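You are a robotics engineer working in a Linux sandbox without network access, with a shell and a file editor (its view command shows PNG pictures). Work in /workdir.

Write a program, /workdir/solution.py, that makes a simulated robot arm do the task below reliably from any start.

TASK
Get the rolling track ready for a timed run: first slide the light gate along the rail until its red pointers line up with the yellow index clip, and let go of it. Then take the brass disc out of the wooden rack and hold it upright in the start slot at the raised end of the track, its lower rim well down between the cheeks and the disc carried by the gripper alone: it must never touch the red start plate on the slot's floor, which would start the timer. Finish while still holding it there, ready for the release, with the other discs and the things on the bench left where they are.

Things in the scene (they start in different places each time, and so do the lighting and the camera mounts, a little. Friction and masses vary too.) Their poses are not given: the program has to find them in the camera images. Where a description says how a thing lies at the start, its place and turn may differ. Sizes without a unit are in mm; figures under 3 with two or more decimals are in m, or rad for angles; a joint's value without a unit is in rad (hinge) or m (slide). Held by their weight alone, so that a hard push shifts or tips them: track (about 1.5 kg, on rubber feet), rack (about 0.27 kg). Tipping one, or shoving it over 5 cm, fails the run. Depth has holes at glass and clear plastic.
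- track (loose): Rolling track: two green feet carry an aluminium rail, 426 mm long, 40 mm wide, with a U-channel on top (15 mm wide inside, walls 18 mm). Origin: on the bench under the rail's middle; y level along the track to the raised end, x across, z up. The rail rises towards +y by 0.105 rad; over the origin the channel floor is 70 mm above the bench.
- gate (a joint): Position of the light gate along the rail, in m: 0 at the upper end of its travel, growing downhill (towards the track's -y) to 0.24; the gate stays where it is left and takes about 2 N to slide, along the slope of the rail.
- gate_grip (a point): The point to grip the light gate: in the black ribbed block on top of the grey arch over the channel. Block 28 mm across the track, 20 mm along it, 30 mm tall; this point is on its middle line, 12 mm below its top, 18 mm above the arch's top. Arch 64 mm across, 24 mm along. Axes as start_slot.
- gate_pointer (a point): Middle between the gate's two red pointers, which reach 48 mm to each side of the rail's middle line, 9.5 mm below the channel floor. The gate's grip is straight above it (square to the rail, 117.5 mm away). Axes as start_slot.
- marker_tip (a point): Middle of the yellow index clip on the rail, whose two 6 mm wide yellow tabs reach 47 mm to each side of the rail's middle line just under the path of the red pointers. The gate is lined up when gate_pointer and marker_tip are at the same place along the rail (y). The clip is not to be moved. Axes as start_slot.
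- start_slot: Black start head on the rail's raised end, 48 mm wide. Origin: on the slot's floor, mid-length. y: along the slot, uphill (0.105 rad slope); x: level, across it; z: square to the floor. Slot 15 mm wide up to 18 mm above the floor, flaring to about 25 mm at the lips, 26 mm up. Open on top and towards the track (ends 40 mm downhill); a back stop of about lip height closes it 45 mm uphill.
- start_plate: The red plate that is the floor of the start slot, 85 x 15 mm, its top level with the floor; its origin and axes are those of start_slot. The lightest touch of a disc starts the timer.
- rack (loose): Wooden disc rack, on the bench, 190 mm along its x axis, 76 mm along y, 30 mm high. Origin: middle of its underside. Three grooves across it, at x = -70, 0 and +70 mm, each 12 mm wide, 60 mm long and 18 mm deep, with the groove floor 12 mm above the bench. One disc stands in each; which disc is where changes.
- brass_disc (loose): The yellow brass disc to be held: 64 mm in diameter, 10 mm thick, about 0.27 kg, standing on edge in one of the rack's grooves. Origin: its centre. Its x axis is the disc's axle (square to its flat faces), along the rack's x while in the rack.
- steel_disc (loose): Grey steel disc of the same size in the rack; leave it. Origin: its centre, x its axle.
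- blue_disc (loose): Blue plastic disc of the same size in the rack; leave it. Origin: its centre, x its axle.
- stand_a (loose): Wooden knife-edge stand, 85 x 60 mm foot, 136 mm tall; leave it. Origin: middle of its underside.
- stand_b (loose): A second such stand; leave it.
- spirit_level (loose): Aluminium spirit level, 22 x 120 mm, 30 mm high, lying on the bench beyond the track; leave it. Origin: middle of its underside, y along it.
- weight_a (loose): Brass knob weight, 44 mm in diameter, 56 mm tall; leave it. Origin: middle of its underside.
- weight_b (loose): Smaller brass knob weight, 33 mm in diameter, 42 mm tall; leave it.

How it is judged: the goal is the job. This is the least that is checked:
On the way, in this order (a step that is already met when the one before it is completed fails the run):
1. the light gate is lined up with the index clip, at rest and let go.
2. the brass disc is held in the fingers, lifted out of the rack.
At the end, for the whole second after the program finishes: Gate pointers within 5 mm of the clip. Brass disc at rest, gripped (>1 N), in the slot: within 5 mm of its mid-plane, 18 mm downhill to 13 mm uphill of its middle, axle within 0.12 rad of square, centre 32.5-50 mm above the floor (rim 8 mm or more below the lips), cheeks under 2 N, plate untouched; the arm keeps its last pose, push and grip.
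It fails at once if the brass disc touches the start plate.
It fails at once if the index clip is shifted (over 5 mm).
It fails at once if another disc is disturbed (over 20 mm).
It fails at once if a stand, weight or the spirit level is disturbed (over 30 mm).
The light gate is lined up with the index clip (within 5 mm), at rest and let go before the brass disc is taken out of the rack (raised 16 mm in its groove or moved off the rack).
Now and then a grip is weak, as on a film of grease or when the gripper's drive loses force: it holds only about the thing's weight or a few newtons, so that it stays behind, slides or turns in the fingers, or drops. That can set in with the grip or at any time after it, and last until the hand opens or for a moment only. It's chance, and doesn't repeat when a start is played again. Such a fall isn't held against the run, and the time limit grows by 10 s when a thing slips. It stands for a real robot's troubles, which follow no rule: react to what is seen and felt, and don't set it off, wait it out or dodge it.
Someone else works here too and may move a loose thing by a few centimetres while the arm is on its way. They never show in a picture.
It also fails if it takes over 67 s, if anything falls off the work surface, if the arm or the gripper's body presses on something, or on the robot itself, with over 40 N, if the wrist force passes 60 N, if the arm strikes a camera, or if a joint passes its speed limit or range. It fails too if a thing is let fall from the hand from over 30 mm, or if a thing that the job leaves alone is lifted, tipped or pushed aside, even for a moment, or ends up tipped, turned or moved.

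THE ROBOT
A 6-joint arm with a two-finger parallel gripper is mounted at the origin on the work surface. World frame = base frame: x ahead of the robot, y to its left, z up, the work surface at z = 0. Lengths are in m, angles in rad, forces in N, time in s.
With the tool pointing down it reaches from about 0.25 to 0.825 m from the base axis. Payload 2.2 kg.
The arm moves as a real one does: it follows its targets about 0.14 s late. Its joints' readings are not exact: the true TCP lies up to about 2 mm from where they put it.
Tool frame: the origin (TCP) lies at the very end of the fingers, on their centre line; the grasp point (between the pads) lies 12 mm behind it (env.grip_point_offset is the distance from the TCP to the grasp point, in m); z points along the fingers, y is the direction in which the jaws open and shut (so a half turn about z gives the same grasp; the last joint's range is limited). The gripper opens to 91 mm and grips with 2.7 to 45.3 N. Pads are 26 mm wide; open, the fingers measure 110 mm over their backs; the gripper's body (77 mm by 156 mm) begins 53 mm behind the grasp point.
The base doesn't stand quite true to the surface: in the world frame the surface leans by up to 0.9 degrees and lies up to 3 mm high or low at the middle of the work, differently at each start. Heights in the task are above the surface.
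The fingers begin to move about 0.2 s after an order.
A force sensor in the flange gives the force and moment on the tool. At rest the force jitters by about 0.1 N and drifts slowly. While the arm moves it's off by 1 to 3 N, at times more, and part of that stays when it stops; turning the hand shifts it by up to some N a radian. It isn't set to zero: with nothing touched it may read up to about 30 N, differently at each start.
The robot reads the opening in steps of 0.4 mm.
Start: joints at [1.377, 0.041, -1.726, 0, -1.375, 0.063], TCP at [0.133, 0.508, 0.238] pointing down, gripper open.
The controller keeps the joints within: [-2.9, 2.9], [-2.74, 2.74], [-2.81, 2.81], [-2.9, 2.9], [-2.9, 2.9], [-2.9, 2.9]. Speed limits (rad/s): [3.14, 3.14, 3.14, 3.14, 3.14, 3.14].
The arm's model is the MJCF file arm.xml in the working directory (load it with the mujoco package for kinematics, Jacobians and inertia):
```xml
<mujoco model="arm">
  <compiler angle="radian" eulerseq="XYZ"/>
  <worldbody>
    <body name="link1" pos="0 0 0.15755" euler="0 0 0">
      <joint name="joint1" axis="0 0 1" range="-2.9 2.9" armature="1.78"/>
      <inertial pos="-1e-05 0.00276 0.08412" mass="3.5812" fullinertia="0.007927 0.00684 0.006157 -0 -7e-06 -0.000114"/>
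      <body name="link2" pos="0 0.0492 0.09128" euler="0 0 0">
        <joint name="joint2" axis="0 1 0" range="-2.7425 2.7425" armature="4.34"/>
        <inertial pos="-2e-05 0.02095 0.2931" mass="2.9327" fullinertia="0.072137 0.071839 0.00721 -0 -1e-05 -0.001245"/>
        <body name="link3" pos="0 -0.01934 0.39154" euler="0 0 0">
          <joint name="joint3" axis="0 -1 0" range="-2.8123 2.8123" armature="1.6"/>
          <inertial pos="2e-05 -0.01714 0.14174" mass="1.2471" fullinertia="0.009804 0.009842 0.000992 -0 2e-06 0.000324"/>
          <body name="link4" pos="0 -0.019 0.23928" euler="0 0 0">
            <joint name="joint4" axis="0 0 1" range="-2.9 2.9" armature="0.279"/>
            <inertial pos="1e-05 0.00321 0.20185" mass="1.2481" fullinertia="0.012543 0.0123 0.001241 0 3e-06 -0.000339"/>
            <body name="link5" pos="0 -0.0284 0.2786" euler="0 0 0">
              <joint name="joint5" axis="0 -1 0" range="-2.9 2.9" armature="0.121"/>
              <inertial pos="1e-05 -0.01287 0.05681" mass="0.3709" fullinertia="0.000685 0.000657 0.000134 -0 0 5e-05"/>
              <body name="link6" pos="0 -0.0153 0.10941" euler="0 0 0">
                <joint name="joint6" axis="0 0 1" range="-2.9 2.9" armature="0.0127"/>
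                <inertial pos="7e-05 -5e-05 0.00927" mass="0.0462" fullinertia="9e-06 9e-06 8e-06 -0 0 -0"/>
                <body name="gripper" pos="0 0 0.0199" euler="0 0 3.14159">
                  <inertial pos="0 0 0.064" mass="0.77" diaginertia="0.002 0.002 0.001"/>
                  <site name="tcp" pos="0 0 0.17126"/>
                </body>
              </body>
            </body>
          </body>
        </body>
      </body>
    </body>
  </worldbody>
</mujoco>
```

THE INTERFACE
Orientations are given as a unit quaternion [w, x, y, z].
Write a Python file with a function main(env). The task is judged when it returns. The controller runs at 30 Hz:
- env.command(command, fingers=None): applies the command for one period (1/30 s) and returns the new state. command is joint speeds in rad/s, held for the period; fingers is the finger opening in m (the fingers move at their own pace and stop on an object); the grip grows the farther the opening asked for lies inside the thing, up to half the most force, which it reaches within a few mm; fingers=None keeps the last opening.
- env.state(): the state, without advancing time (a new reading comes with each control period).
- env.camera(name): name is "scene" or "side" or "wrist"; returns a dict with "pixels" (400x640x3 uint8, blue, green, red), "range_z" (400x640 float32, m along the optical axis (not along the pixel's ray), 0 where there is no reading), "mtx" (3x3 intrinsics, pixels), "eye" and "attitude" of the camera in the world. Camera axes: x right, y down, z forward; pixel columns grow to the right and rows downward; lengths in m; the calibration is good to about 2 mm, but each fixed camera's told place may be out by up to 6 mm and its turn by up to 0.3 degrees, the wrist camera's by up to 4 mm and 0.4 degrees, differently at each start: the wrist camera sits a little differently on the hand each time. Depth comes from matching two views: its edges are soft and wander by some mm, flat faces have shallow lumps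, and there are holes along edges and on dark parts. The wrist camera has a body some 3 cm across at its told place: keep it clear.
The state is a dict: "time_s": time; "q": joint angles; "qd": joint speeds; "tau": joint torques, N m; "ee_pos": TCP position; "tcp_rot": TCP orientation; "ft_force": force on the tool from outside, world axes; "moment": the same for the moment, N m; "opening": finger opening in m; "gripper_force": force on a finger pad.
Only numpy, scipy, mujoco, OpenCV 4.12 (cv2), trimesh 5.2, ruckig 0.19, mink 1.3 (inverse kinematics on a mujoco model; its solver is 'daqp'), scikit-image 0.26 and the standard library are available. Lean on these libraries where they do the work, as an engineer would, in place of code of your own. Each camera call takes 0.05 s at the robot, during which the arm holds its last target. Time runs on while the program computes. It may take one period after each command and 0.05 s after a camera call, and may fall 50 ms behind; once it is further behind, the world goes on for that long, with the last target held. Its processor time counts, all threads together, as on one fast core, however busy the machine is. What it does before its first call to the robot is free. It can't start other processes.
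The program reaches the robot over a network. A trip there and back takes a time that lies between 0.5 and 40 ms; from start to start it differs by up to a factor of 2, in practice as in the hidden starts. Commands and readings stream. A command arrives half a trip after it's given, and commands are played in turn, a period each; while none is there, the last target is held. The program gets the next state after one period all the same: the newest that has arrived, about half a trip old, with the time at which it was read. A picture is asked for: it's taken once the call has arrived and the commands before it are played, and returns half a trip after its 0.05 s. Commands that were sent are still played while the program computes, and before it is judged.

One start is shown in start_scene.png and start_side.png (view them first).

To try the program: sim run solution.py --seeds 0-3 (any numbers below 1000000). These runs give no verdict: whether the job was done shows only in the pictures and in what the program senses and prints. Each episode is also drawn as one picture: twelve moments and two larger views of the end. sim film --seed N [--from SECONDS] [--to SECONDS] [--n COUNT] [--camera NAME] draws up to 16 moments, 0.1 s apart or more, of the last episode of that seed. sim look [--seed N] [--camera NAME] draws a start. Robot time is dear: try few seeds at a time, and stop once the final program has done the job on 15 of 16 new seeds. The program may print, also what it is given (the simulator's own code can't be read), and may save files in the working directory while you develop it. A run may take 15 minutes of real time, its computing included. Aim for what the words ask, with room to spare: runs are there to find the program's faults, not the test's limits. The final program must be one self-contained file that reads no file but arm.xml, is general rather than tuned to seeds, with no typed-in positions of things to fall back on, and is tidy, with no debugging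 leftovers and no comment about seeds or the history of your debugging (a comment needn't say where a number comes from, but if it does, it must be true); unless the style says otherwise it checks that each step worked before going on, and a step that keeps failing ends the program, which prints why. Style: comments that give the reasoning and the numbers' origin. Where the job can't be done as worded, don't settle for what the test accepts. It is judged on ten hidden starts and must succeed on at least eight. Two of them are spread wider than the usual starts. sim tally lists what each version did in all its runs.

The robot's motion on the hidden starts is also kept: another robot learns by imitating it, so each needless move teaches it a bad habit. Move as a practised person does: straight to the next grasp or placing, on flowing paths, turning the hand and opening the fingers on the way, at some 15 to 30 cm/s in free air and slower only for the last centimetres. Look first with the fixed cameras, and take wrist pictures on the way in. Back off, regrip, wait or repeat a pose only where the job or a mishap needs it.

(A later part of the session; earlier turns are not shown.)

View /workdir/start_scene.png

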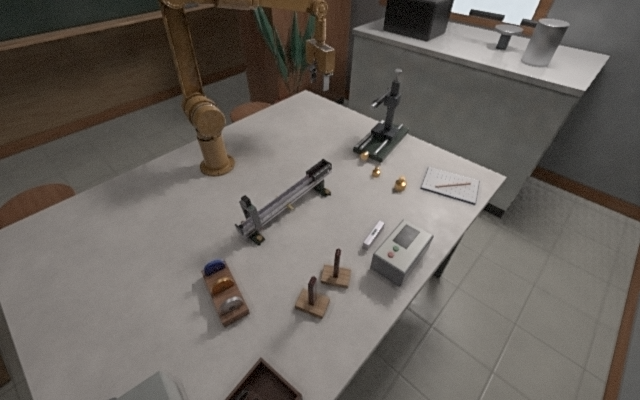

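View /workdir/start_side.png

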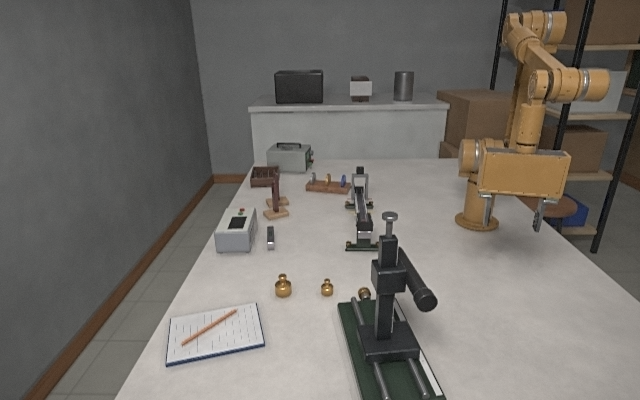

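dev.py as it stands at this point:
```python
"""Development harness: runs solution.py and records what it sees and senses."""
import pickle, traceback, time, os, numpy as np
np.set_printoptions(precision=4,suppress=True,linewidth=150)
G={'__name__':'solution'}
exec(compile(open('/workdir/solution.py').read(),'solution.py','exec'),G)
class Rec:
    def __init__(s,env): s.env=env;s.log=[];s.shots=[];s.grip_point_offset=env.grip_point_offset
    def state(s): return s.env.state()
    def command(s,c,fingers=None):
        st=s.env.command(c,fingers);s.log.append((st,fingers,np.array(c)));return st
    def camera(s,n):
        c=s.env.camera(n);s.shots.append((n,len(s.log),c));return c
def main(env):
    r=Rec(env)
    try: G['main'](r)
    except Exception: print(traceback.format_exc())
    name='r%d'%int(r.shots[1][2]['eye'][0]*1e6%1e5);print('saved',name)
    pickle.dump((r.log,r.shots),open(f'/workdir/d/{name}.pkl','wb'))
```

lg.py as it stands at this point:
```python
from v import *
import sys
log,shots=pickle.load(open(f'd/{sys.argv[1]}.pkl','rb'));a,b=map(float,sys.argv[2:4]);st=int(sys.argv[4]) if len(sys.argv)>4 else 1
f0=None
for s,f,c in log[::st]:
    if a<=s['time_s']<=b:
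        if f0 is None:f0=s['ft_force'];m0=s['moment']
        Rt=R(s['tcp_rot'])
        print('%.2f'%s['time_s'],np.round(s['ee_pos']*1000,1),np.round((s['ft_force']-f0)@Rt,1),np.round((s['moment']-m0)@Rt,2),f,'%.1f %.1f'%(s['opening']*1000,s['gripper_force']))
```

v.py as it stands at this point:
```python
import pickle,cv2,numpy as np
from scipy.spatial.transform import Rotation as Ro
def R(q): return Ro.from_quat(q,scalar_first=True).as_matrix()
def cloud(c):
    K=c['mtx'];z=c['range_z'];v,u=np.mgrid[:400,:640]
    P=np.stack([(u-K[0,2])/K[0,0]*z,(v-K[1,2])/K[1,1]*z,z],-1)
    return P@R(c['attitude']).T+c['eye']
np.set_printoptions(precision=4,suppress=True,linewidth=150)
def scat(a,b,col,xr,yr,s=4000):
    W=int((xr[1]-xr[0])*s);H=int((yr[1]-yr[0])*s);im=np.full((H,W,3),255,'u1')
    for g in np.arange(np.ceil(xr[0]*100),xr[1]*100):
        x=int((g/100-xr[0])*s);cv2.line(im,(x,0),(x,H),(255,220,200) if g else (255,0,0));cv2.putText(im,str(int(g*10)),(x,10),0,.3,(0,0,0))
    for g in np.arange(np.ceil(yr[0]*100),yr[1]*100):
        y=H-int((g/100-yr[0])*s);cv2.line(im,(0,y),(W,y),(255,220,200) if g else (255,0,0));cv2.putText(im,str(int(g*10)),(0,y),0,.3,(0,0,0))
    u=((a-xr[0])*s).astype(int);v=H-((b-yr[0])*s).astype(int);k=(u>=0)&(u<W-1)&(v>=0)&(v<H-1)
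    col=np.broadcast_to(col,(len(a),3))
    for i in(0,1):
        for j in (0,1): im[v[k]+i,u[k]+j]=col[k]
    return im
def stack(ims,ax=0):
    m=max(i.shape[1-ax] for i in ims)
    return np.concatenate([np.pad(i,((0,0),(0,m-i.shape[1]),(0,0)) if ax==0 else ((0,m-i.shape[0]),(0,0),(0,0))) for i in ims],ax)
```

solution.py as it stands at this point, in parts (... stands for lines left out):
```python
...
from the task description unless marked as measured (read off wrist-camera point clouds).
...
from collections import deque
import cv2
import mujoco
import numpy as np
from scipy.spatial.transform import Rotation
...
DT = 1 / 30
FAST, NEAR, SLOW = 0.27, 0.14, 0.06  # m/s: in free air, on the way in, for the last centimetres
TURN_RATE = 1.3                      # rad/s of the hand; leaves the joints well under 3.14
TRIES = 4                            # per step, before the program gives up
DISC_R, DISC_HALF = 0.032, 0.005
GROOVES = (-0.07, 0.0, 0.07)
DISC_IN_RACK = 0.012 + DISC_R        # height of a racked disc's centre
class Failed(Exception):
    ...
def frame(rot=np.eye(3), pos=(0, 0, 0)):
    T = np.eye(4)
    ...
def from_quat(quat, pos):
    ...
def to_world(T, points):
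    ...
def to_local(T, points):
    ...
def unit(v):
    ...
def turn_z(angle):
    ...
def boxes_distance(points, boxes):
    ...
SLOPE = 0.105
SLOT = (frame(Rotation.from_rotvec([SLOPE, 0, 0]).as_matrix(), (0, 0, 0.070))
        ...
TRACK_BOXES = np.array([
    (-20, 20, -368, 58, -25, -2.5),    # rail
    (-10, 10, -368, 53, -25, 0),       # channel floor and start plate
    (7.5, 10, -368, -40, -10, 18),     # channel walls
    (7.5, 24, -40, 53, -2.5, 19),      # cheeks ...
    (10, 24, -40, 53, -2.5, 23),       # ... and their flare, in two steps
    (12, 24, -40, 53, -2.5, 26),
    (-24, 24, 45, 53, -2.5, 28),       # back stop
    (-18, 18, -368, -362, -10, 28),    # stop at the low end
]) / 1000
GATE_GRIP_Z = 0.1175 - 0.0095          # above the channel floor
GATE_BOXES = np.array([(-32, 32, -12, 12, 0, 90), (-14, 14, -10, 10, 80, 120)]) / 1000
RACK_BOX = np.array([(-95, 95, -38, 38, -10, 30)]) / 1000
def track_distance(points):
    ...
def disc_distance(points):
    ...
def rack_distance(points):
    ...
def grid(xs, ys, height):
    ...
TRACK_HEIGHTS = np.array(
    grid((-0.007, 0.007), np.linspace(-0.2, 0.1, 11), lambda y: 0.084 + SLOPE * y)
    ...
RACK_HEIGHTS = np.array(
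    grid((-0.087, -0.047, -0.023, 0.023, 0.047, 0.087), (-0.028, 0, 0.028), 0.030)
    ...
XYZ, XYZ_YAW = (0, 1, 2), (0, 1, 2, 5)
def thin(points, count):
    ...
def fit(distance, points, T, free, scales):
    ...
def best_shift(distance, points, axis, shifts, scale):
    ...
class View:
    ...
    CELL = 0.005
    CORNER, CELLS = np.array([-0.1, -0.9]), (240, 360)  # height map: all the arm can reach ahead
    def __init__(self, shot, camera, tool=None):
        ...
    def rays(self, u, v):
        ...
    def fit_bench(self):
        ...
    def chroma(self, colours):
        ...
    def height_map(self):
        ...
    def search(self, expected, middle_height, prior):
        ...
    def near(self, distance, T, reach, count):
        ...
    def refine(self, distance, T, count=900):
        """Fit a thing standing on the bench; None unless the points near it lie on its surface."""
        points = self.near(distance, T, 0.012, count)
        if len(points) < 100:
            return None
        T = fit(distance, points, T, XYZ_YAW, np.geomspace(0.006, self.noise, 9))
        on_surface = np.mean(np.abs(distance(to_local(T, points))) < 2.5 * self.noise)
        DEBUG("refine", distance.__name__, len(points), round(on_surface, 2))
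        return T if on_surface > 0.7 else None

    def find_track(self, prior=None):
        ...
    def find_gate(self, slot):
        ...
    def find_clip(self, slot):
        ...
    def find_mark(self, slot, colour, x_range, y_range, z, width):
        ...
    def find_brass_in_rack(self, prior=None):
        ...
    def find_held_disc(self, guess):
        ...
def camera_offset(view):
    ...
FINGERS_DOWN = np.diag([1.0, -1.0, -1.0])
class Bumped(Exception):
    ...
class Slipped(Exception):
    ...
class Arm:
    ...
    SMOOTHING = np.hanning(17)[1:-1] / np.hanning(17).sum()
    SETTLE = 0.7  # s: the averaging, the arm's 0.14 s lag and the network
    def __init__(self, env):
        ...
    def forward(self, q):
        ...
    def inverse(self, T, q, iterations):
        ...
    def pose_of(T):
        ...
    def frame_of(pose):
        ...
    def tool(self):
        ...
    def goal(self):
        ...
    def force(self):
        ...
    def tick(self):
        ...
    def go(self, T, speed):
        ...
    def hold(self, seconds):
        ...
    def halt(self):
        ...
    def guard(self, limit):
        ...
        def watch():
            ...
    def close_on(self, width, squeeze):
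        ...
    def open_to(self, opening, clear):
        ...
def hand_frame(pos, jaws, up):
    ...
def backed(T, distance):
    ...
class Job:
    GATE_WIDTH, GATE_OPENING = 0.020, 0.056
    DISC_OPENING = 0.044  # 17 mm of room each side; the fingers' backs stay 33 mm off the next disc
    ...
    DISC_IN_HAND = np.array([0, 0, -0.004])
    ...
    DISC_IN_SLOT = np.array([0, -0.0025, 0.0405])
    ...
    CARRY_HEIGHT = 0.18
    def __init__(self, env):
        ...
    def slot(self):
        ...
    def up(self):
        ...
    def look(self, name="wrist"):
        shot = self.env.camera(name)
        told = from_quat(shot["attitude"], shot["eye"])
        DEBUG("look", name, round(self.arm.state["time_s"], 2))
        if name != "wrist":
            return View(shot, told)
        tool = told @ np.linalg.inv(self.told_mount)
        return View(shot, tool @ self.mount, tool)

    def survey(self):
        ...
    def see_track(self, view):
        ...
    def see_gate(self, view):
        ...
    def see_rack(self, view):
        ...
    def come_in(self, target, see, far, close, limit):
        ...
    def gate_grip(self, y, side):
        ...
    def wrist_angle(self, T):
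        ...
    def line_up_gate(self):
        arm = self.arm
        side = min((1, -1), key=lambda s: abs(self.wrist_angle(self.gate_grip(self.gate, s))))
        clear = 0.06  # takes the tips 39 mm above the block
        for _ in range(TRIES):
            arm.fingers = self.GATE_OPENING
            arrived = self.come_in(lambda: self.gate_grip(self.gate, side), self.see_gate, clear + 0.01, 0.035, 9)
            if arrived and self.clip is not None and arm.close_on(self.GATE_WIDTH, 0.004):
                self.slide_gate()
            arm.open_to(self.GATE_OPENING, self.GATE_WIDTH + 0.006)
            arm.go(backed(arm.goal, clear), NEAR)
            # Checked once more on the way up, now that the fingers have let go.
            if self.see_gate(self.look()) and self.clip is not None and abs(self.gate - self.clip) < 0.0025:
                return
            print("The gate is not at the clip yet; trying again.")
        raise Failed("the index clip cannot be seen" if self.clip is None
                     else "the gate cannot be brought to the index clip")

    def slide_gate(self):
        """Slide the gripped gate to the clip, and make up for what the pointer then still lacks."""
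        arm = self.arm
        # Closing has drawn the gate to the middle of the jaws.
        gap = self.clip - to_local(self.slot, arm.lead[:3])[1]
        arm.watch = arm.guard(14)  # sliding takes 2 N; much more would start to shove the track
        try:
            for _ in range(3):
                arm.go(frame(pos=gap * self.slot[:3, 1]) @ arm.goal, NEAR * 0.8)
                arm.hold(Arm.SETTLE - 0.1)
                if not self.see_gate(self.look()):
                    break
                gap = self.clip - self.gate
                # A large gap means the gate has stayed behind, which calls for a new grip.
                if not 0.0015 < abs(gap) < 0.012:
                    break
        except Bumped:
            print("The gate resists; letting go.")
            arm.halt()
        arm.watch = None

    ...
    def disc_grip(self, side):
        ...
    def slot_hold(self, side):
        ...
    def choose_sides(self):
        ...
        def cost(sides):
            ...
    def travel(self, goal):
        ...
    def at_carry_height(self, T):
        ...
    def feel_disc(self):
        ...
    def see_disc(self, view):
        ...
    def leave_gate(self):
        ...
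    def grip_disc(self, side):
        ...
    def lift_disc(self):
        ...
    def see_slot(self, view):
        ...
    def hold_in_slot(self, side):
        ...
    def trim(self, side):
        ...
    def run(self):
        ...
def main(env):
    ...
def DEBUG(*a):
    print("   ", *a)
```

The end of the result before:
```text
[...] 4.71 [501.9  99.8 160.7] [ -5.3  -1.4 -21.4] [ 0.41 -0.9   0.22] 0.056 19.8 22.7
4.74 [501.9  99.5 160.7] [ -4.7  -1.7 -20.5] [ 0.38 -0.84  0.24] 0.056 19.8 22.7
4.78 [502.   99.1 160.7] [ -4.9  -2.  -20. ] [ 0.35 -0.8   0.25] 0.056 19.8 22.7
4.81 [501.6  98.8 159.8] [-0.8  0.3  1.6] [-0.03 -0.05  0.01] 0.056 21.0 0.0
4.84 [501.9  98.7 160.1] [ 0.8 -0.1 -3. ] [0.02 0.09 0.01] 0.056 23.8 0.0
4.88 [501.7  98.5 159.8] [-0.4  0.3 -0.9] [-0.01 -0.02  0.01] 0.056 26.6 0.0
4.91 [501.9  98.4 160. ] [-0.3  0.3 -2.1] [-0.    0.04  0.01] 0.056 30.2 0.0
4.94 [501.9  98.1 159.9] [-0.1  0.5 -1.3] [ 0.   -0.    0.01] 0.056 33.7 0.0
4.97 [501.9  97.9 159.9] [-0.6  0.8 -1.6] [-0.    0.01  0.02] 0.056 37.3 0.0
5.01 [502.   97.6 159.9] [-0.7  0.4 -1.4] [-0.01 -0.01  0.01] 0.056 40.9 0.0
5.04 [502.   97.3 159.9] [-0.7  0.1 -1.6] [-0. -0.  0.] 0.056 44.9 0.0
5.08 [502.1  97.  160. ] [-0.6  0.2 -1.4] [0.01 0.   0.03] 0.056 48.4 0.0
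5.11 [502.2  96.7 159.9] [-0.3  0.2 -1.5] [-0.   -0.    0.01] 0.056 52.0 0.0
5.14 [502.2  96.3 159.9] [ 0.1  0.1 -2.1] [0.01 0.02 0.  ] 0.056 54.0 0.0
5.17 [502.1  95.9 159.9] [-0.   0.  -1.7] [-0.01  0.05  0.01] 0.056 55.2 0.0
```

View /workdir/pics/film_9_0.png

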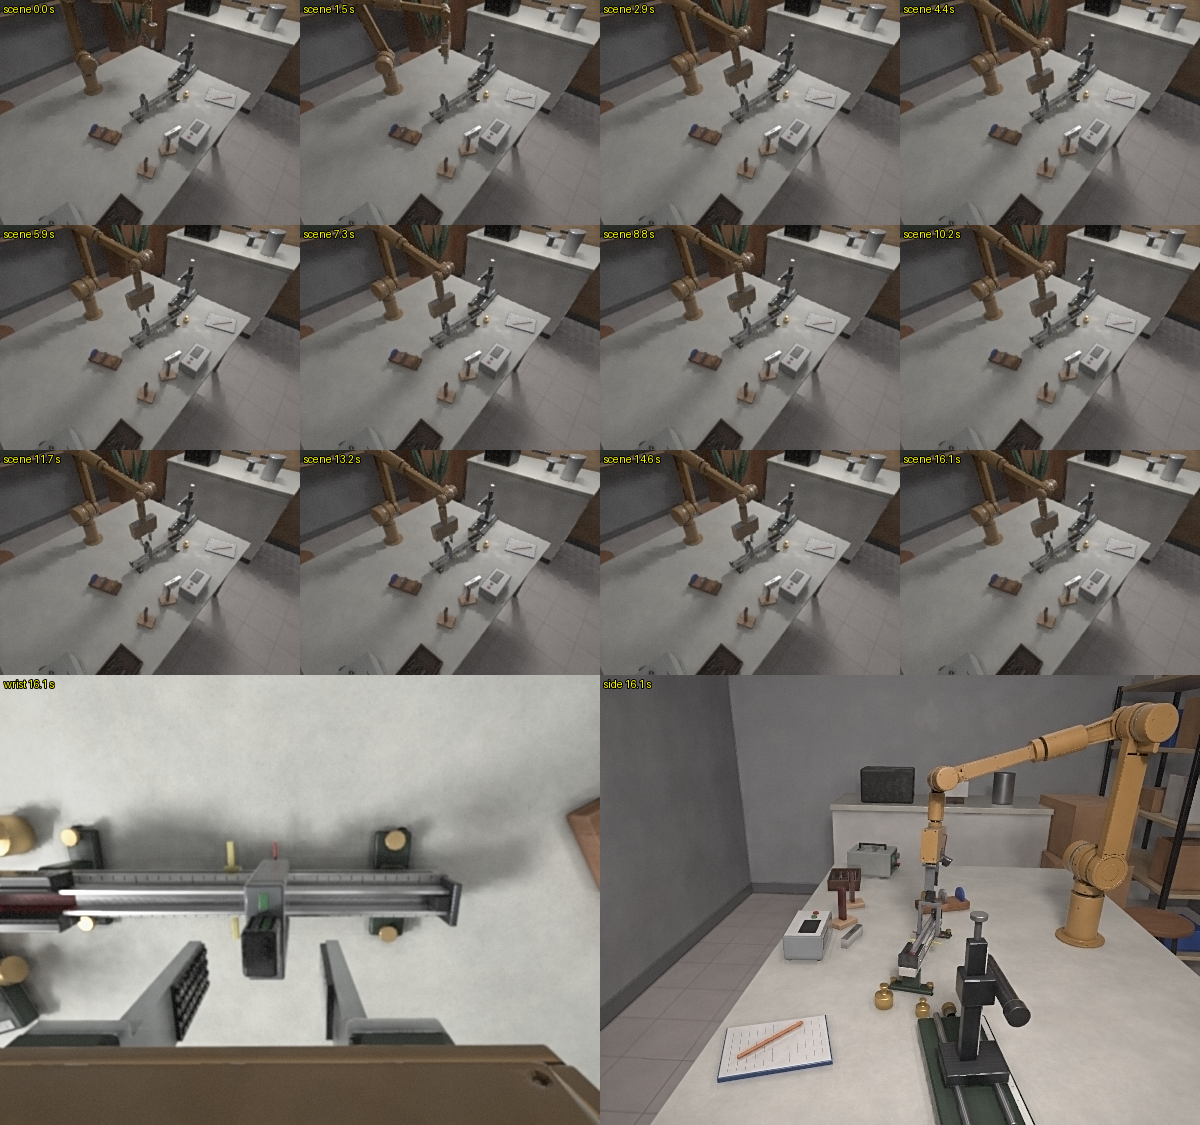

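```bash
cd /workdir; python - <<'E'
s=open('solution.py').read()
s=s.replace("arm.close_on(self.GATE_WIDTH, 0.004)","arm.close_on(self.GATE_WIDTH, 0.001)")
s=s.replace("arm.guard(14)  # sliding takes 2 N; much more would start to shove the track","arm.guard(25)")
s=s.replace('''        DEBUG("refine", distance.__name__, len(points), round(on_surface, 2))''','''        if on_surface < 0.9: DEBUG("refine", distance.__name__, len(points), round(on_surface, 2))''')
s=s.replace('''        DEBUG("look", name, round(self.arm.state["time_s"], 2))\n''','''        DEBUG("\\nlook", name, round(self.arm.state["time_s"], 2))\n''')
s=s.replace('''    print("   ", *a)''','''    print(*[round(float(x), 4) if isinstance(x, float) else x for x in a], end=" | ")''')
open('solution.py','w').write(s)
E
sim run dev.py --seeds 0-1;python lg.py r37723 4.1 6.0 2
```

```text
seed 0: ran (16.02 s, 0.06 s of it while the program computed)
  peaks (forces smoothed over 0.04 s; joint_speed as a share of its limit): {'wrist_N': 14.83, 'joint_speed': 0.29}
  printed:
    
    look scene 0.0 | track [0.5014 0.1879 0.0109] -0.1947 | gate/clip -0.2627 None | discs [(0.15, -0.07, 88), (0.06, 0.0, 96), (-0.13, 0.07, 103)] | disc [ 0.4959 -0.1904  0.0481] -2.7724 | 
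    look wrist 2.37 | track [0.5011 0.1912 0.0076] -0.1881 | mark 0.003 0.058 | gate -0.2576 -0.2586 | mark 0.006 0.168 | gate/clip -0.2586 -0.1772 | 
    look wrist 2.82 | track [0.5016 0.191  0.0084] -0.1878 | mark 0.003 0.056 | gate -0.2599 -0.2585 | mark 0.006 0.148 | gate/clip -0.2585 -0.1781 | 
    look wrist 5.6 | track [0.5018 0.1899 0.0073] -0.1872 | mark 0.003 0.083 | gate -0.1783 -0.1777 | gate/clip -0.1777 -0.1781 | 
    look wrist 6.38 | track [0.5018 0.1899 0.0072] -0.1882 | mark 0.003 0.079 | gate -0.1779 -0.1774 | gate/clip -0.1774 -0.1781 | 
    look wrist 7.84 | discs [(0.13, -0.07, 148), (0.03, 0.0, 309), (-0.19, 0.07, 431)] | disc [ 0.4986 -0.189   0.0461] -2.763 | 
    look wrist 8.39 | refine rack_distance 900 0.87 | discs [(0.13, -0.07, 181), (-0.01, 0.0, 249), (-0.18, 0.07, 495)] | disc [ 0.5001 -0.1885  0.0465] -2.7621 | 
    look wrist 10.47 | held 474 284 [ 0.1719 -0.     -3.7776] [-3.5003  5.3789] | 
    look wrist 13.12 | held 263 263 [ 0.0448 -0.     -3.9185] [-3.4416  4.88  ] | track [0.5031 0.1895 0.0064] -0.1865 | 
    look wrist 13.52 | held 259 259 [ 0.1195 -0.     -3.8135] [-3.443   4.8555] | track [0.5016 0.1885 0.0058] -0.1967 | 
    look wrist 14.67 | held 360 268 [ 0.1354 -0.     -3.8077] [-3.348   4.8934] | track [0.5012 0.1887 0.0059] -0.2051 | error [-0.3149  0.3866  0.9838] [  1.5422  -5.4402 -12.7488] | Done: the gate is at the clip and the brass disc is held in the start slot.
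    saved r37723
seed 1: ran (16.81 s, 0.06 s of it while the program computed)
  peaks (forces smoothed over 0.04 s; joint_speed as a share of its limit): {'wrist_N': 23.97, 'joint_speed': 0.22}
  printed:
    
    look scene 0.0 | track [ 0.4771  0.2197 -0.0016] 0.1876 | gate/clip -0.2872 None | discs [(0.03, -0.07, 120), (-0.24, 0.0, 140), (0.23, 0.07, 120)] | disc [ 0.5116 -0.3101  0.0412] -2.846 | 
    look wrist 2.39 | track [0.4754 0.2257 0.0046] 0.1868 | mark 0.003 0.043 | gate -0.282 -0.2834 | mark 0.006 0.146 | gate/clip -0.2834 -0.2078 | 
    look wrist 2.78 | track [0.4753 0.2251 0.0052] 0.1852 | mark 0.003 0.04 | gate -0.2841 -0.2828 | mark 0.006 0.155 | gate/clip -0.2828 -0.2084 | 
    look wrist 5.5 | track [0.4757 0.225  0.0044] 0.1851 | mark 0.003 0.062 | gate -0.2104 -0.2092 | gate/clip -0.2092 -0.2084 | 
    look wrist 6.28 | track [0.4758 0.225  0.0044] 0.1851 | mark 0.003 0.066 | gate -0.2099 -0.2088 | gate/clip -0.2088 -0.2084 | 
    look wrist 8.2 | discs [(0.03, -0.07, 496), (-0.16, 0.0, 305), (0.12, 0.07, 159)] | disc [ 0.5131 -0.3057  0.0462] -2.8226 | 
    look wrist 8.72 | discs [(0.04, -0.07, 581), (-0.17, 0.0, 388), (0.14, 0.07, 187)] | disc [ 0.5128 -0.3059  0.0465] -2.8244 | 
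    look wrist 10.81 | held 424 268 [-0.191   0.     -3.5234] [-3.3801  5.745 ] | 
    look wrist 13.89 | held 255 255 [-0.2555  0.     -3.519 ] [-3.4414  4.9226] | track [0.4756 0.2264 0.0033] 0.1832 | 
    look wrist 14.28 | held 257 257 [-0.3322  0.     -3.5477] [-3.4055  4.8898] | track [0.4744 0.2264 0.0028] 0.1767 | 
    look wrist 15.46 | held 345 255 [-0.1463  0.     -3.4196] [-3.4724  4.7447] | track [0.4761 0.2264 0.0026] 0.1846 | error [0.0416 0.9048 1.1096] [-4.5742 -1.3963 -5.7975] | Done: the gate is at the clip and the brass disc is held in the start slot.
    saved r51005
seed 0 drawn, picture: /workdir/pics/film_11_0.png
seed 1 drawn, picture: /workdir/pics/film_11_1.png
2 run
4.10 [481.1  76.5 164.6] [0. 0. 0.] [0. 0. 0.] 0.019 27.4 0.0
4.17 [481.1  76.4 164.6] [ 0.   3.  -0.7] [-0.52  0.01  0.03] 0.019 21.4 1.2
4.23 [481.1  76.4 164.6] [ 0.8  1.7 -0.7] [-0.57  0.08  0.14] 0.019 19.8 22.6
4.30 [481.1  76.4 164.6] [ 0.6  1.4 -0.9] [-0.53  0.08  0.13] 0.019 19.8 22.6
4.37 [481.1  76.4 164.6] [ 0.7  1.3 -0.7] [-0.53  0.07  0.14] 0.019 19.8 22.6
4.43 [481.1  76.4 164.6] [ 0.5  1.2 -0.8] [-0.53  0.08  0.13] 0.019 19.8 22.6
4.50 [481.1  76.7 164.6] [ 1.5  1.9 -2.9] [-0.58  0.2   0.19] 0.019 19.8 22.7
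4.57 [481.3  77.9 164.6] [  2.9   2.  -11.3] [-0.6   0.41  0.16] 0.019 19.8 22.7
4.63 [481.7  80.5 164.9] [  4.1   2.  -14.7] [-0.67  0.7   0.1 ] 0.019 19.8 22.7
4.70 [482.5  84.7 165.4] [  4.8   2.6 -14.3] [-0.71  0.87  0.07] 0.019 19.8 22.7
4.77 [483.5  90.4 166.1] [  5.    3.6 -13. ] [-0.77  0.93  0.05] 0.019 19.8 22.7
4.83 [484.8  97.  166.8] [  6.1   2.5 -12.2] [-0.8   1.03  0.03] 0.019 19.8 22.7
4.90 [486.2 104.  167.7] [  6.5   2.3 -12.2] [-0.81  1.06  0.03] 0.019 19.8 22.7
4.97 [487.5 111.  168.5] [  5.9   2.5 -12.5] [-0.82  1.01  0.05] 0.019 19.8 22.7
5.03 [488.9 118.1 169.3] [  6.9   2.5 -11.8] [-0.79  1.1   0.05] 0.019 19.8 22.7
5.10 [490.2 125.1 170.1] [  4.9   2.5 -10.7] [-0.8   1.07  0.05] 0.019 19.8 22.7
5.17 [491.6 132.2 170.9] [  5.4   4.3 -11.3] [-0.81  1.04  0.06] 0.019 19.8 22.7
5.23 [492.9 138.8 171.7] [  6.7   2.5 -11.3] [-0.78  1.04  0.06] 0.019 19.8 22.7
5.30 [494.  144.5 172.4] [  6.8   1.6 -10.2] [-0.75  1.02  0.08] 0.019 19.8 22.7
5.37 [494.9 148.9 172.9] [  5.7   1.4 -11.6] [-0.75  0.98  0.09] 0.019 19.8 22.7
5.43 [495.4 151.8 173.2] [  5.9   2.2 -11. ] [-0.78  0.99  0.13] 0.019 19.8 22.7
5.50 [495.7 153.2 173.4] [  5.6   2.3 -10.8] [-0.76  1.    0.12] 0.019 19.8 22.7
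5.57 [495.8 153.8 173.4] [  5.9   2.3 -11.1] [-0.78  0.99  0.1 ] 0.019 19.8 22.7
5.68 [495.8 154.  173.5] [  6.    2.1 -11.1] [-0.78  0.98  0.09] 0.056 19.8 22.7
5.75 [495.8 154.  173.5] [  5.9   2.2 -10.6] [-0.78  0.96  0.08] 0.056 19.8 22.7
5.82 [495.8 154.  173.4] [  6.1   1.8 -10.8] [-0.77  0.95  0.09] 0.056 19.8 22.7
5.88 [495.1 154.3 172.7] [-1.6  0.7  1.9] [-0.03 -0.19  0.03] 0.056 21.0 0.0
5.95 [495.  154.8 172.2] [0.7 0.8 1.1] [-0.05 -0.02  0.03] 0.056 26.6 0.0
```

View /workdir/pics/film_11_0.png

```bash
cd /workdir; python lg.py r37723 8.8 11 2; python lg.py r37723 12.8 16 2; python lg.py r51005 13.8 16 3;  python -c "
from v import *
log,shots=pickle.load(open('d/r37723.pkl','rb'))
ims=[]
for n,i,c in [shots[k] for k in (4,7,8,9,10,11)]:
    P=cloud(c);h=cv2.applyColorMap(np.clip((P[...,2]+.02)/.24*255,0,255).astype('u1'),cv2.COLORMAP_TURBO);h[c['range_z']==0]=0
    ims.append(cv2.resize(np.hstack([c['pixels'][90:350,200:400],h[90:350,200:400]]),None,fx=2,fy=2))
cv2.imwrite('pics/a.png',stack([stack(ims[i:i+2],1) for i in(0,2,4)]))"
```

View /workdir/pics/a.png

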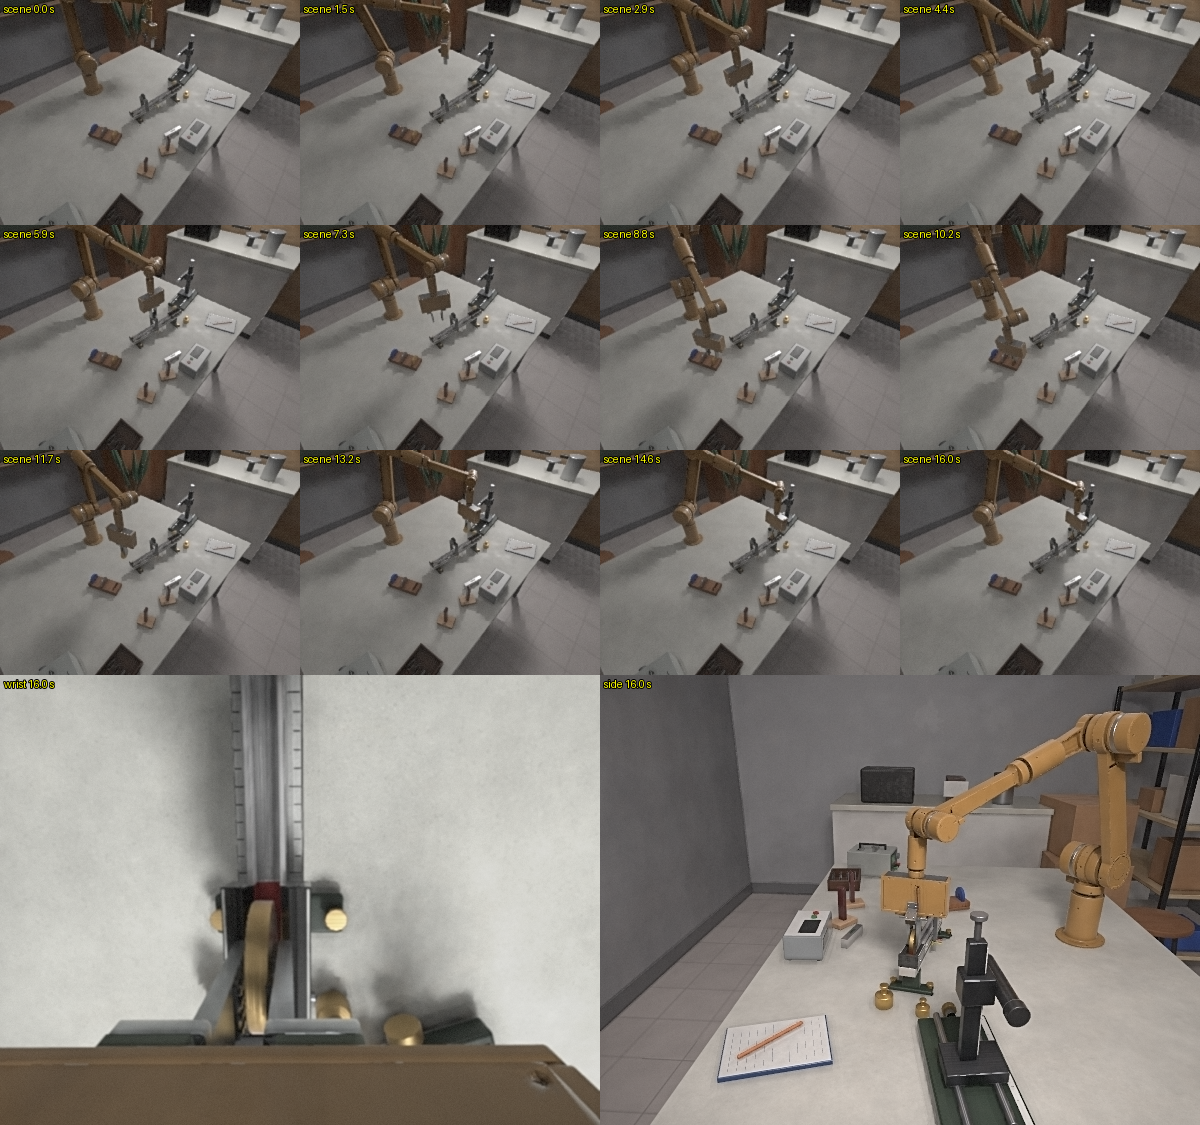

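```text
8.84 [ 499.9 -191.    93.1] [0. 0. 0.] [0. 0. 0.] 0.044 44.1 0.0
8.91 [ 500.2 -190.9   87.7] [ 1.2  0.  -0.6] [ 0.    0.02 -0.01] 0.044 44.1 0.0
8.97 [ 500.4 -190.9   81.6] [ 2.   0.2 -1.1] [0.01 0.04 0.01] 0.044 44.1 0.0
9.04 [ 500.3 -190.8   75.1] [ 0.7  0.4 -0.5] [-0.01  0.01 -0.01] 0.044 44.1 0.0
9.11 [ 500.2 -190.7   68.6] [0.7 0.5 0.3] [-0.    0.02  0.02] 0.044 44.1 0.0
9.18 [ 500.1 -190.4   62.5] [ 0.4 -0.4 -0.5] [0.   0.01 0.  ] 0.044 44.1 0.0
9.24 [ 500.2 -189.9   57. ] [ 0.2 -0.1  0.1] [ 0.   -0.    0.02] 0.044 44.1 0.0
9.31 [ 500.3 -189.5   52.3] [1.2 0.  0.2] [-0.02  0.01  0.01] 0.044 44.1 0.0
9.38 [ 500.3 -189.2   48.6] [ 0.4 -0.8  0.2] [ 0.01 -0.    0.01] 0.0 44.1 0.0
9.44 [ 500.4 -188.9   46. ] [-0.1  0.4 -0.4] [-0.01 -0.01 -0.  ] 0.0 44.1 0.0
9.51 [ 500.5 -188.8   44.4] [ 0.7 -0.5  0.9] [-0.01  0.03  0.01] 0.0 44.1 0.0
9.57 [ 500.7 -188.7   43.7] [ 0.8 -0.2  0.3] [-0.02  0.02  0.01] 0.0 42.9 0.0
9.64 [ 500.8 -188.7   43.5] [ 1.2 -0.3  0.1] [-0.02  0.01  0.02] 0.0 37.3 0.0
9.71 [ 500.9 -188.7   43.5] [ 1.  -0.   0.2] [-0.02  0.01  0.02] 0.0 30.2 0.0
9.78 [ 500.9 -188.6   43.5] [ 1.1  0.3 -0.2] [-0.01  0.03  0.02] 0.0 23.0 0.0
9.84 [ 500.9 -188.6   43.5] [ 1.3  0.1 -0.2] [-0.02  0.02  0.02] 0.0 15.5 0.0
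9.91 [ 500.8 -188.6   43.3] [1.9 0.8 0.4] [-0.14  0.15  0.01] 0.0 9.9 22.6
9.97 [ 500.8 -188.5   43.3] [ 0.9  0.4 -1.4] [-0.04 -0.02  0.01] 0.0 9.9 22.6
10.04 [ 500.8 -188.5   43.3] [ 0.9  0.6 -1.4] [-0.01 -0.02  0.01] 0.0 9.9 22.6
10.11 [ 500.8 -188.5   43.3] [ 0.8  0.  -1.2] [0.09 0.02 0.02] 0.0 9.9 22.6
10.18 [ 500.8 -188.5   43.3] [ 1.1 -0.4 -1.1] [ 0.11 -0.01  0.01] 0.0 9.9 22.6
10.24 [ 500.8 -188.5   43.3] [ 1.1 -0.4 -1.3] [0.1  0.01 0.02] 0.0 9.9 22.6
10.31 [ 500.8 -188.5   43.3] [ 2.1 -0.8  0.8] [0.18 0.14 0.01] 0.0 9.9 22.7
10.38 [ 498.9 -187.9   44.7] [ 0.5 -1.   3.4] [ 0.31 -0.    0.02] 0.0 9.9 22.6
10.44 [ 497.4 -187.3   48.6] [-0.6 -1.8  3.5] [ 0.28  0.02 -0.01] 0.0 9.9 22.6
10.56 [ 496.2 -186.9   60.6] [ 0.4 -0.2  2.1] [-0.04 -0.01  0.  ] 0.0 9.9 22.6
10.62 [ 497.9 -187.3   67.8] [ 1.4 -0.9  2.4] [0.03 0.02 0.  ] 0.0 9.9 22.6
10.69 [ 498.6 -187.5   75.4] [ 0.8 -1.3  2.3] [ 0.02 -0.02 -0.01] 0.0 9.9 22.6
10.76 [ 499.2 -187.6   84.7] [0.8 1.3 2. ] [-0.02  0.    0.  ] 0.0 9.9 22.6
10.82 [ 499.8 -187.7   95.7] [1.8 0.6 3.1] [-0.    0.01  0.  ] 0.0 9.9 22.6
10.89 [ 500.1 -187.7  108. ] [ 1.5 -0.8  3.1] [0.01 0.02 0.01] 0.0 9.9 22.6
10.96 [ 500.2 -187.7  121.8] [ 1.  -1.7  3.8] [0.01 0.   0.01] 0.0 9.9 22.6
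12.82 [429.6 213.5 192.9] [0. 0. 0.] [0. 0. 0.] 0.0 9.9 22.6
12.89 [441.1 227.1 193.4] [0.4 0.8 0.4] [-0.02 -0.01  0.01] 0.0 9.9 22.6
12.96 [453.  241.  193.9] [ 0.  -0.2 -1.3] [-0.03 -0.   -0.  ] 0.0 9.9 22.6
13.03 [465.2 255.1 194.5] [ 1.3  0.1 -0.1] [-0.05 -0.01 -0.  ] 0.0 9.9 22.6
13.09 [477.5 269.2 195.2] [-1.  -0.   0.7] [-0.03 -0.04  0.  ] 0.0 9.9 22.6
13.22 [498.1 293.6 196.1] [-1.8 -0.5 -0.4] [ 0.09 -0.2   0.01] 0.0 9.9 22.6
13.28 [504.7 301.7 196.1] [0.6 1.  0.9] [-0.05  0.04  0.01] 0.0 9.9 22.6
13.35 [511.4 309.9 196.3] [-0.4 -0.2 -0.6] [-0.05 -0.01  0.  ] 0.0 9.9 22.6
13.42 [518.8 318.5 196.3] [-2.2  0.6 -0.5] [-0.03 -0.1  -0.  ] 0.0 9.9 22.6
13.48 [524.6 325.  194.9] [-1.8  1.4 -0.6] [ 0.01 -0.1   0.01] 0.0 9.9 22.6
13.60 [527.7 329.3 186.7] [-0.4  0.6  0.6] [-0.01 -0.04  0.01] 0.0 9.9 22.6
13.67 [529.  330.8 182.4] [-0.6  0.6  0.1] [-0.06 -0.04 -0.01] 0.0 9.9 22.6
13.73 [531.3 332.5 179.2] [-0.8  0.4 -0.2] [-0.02 -0.03 -0.01] 0.0 9.9 22.6
13.80 [532.9 333.8 175. ] [-0.1  0.5 -1.6] [ 0.   -0.09 -0.  ] 0.0 9.9 22.6
13.87 [532.6 333.6 168.7] [-0.9  2.  -0.9] [-0.07 -0.07 -0.  ] 0.0 9.9 22.6
13.93 [531.8 333.  162.2] [ 0.4  1.8 -0.1] [-0.08 -0.01  0.01] 0.0 9.9 22.6
14.00 [531.2 332.5 156.2] [-1.5  0.6 -1. ] [-0.04 -0.05 -0.01] 0.0 9.9 22.6
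14.07 [530.9 332.1 150.7] [-1.2  1.  -0.7] [-0.06 -0.04 -0.  ] 0.0 9.9 22.6
14.13 [530.7 332.  145.5] [-0.7  1.1  0.1] [-0.07 -0.06  0.  ] 0.0 9.9 22.6
14.20 [530.6 331.8 140.8] [-0.6  1.   0. ] [-0.05 -0.03  0.01] 0.0 9.9 22.6
14.27 [530.5 331.7 136.9] [0.2 1.4 0. ] [-0.06 -0.04 -0.01] 0.0 9.9 22.6
14.33 [530.4 331.7 134.2] [-0.3  0.9 -0.1] [-0.05 -0.03  0.  ] 0.0 9.9 22.6
14.40 [530.4 331.7 132.5] [0.3 0.2 0.1] [-0.04 -0.03  0.01] 0.0 9.9 22.6
14.47 [530.5 331.7 131.7] [ 0.   0.4 -0.3] [-0.04 -0.02  0.02] 0.0 9.9 22.6
14.53 [530.5 331.7 131.5] [-0.2  0.3 -0.6] [-0.05 -0.02  0.  ] 0.0 9.9 22.6
14.60 [530.6 331.8 131.5] [-0.3  0.7 -0.5] [-0.05 -0.02  0.  ] 0.0 9.9 22.6
14.67 [530.6 331.8 131.5] [ 0.2  0.6 -0.4] [-0.04 -0.03 -0.  ] 0.0 9.9 22.6
13.86 [426.6 291.  192.1] [0. 0. 0.] [0. 0. 0.] 0.0 9.9 22.6
14.01 [438.9 326.3 192.8] [ 0.2 -1.1 -1.7] [ 0.09 -0.1  -0.02] 0.0 9.9 22.6
14.11 [443.4 341.8 192.9] [ 1.  -0.  -2.2] [-0.01  0.01 -0.01] 0.0 9.9 22.6
14.21 [448.6 356.9 192.2] [-0.6 -0.6 -3.2] [ 0.08 -0.08 -0.02] 0.0 9.9 22.6
14.36 [450.4 366.5 182.7] [-0.4  1.3 -1. ] [-0.02 -0.03 -0.02] 0.0 9.9 22.6
14.46 [452.2 369.5 177.1] [-1.   0.7 -0.9] [-0.  0.  0.] 0.0 9.9 22.6
14.56 [454.2 372.  171. ] [-1.4 -0.4 -2.1] [ 0.05 -0.02 -0.  ] 0.0 9.9 22.6
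14.66 [453.1 371.7 161.3] [ 0.1 -0.  -1.7] [ 0.    0.   -0.02] 0.0 9.9 22.6
14.76 [452.1 371.1 152.5] [-0.5 -0.2 -1.4] [-0.    0.01 -0.01] 0.0 9.9 22.6
14.86 [451.6 371.  144.7] [-0.4  0.1 -2.3] [ 0.01  0.   -0.01] 0.0 9.9 22.6
14.96 [451.2 370.9 137.9] [ 0.5  0.6 -1.6] [ 0.01  0.01 -0.01] 0.0 9.9 22.6
15.06 [450.9 370.8 132.6] [-0.3 -0.  -1.5] [ 0.01  0.01 -0.  ] 0.0 9.9 22.6
15.16 [450.7 370.9 129.4] [ 0.2  0.6 -1.9] [ 0.02 -0.01 -0.01] 0.0 9.9 22.6
15.26 [450.6 371.  128.1] [-0.1 -0.1 -1. ] [ 0.02 -0.02 -0.02] 0.0 9.9 22.6
15.36 [450.7 371.1 127.9] [ 0.   0.1 -1.4] [ 0.02 -0.   -0.02] 0.0 9.9 22.6
15.46 [450.8 371.1 127.8] [ 0.2  0.1 -1.6] [ 0.01  0.   -0.01] 0.0 9.9 22.6
```

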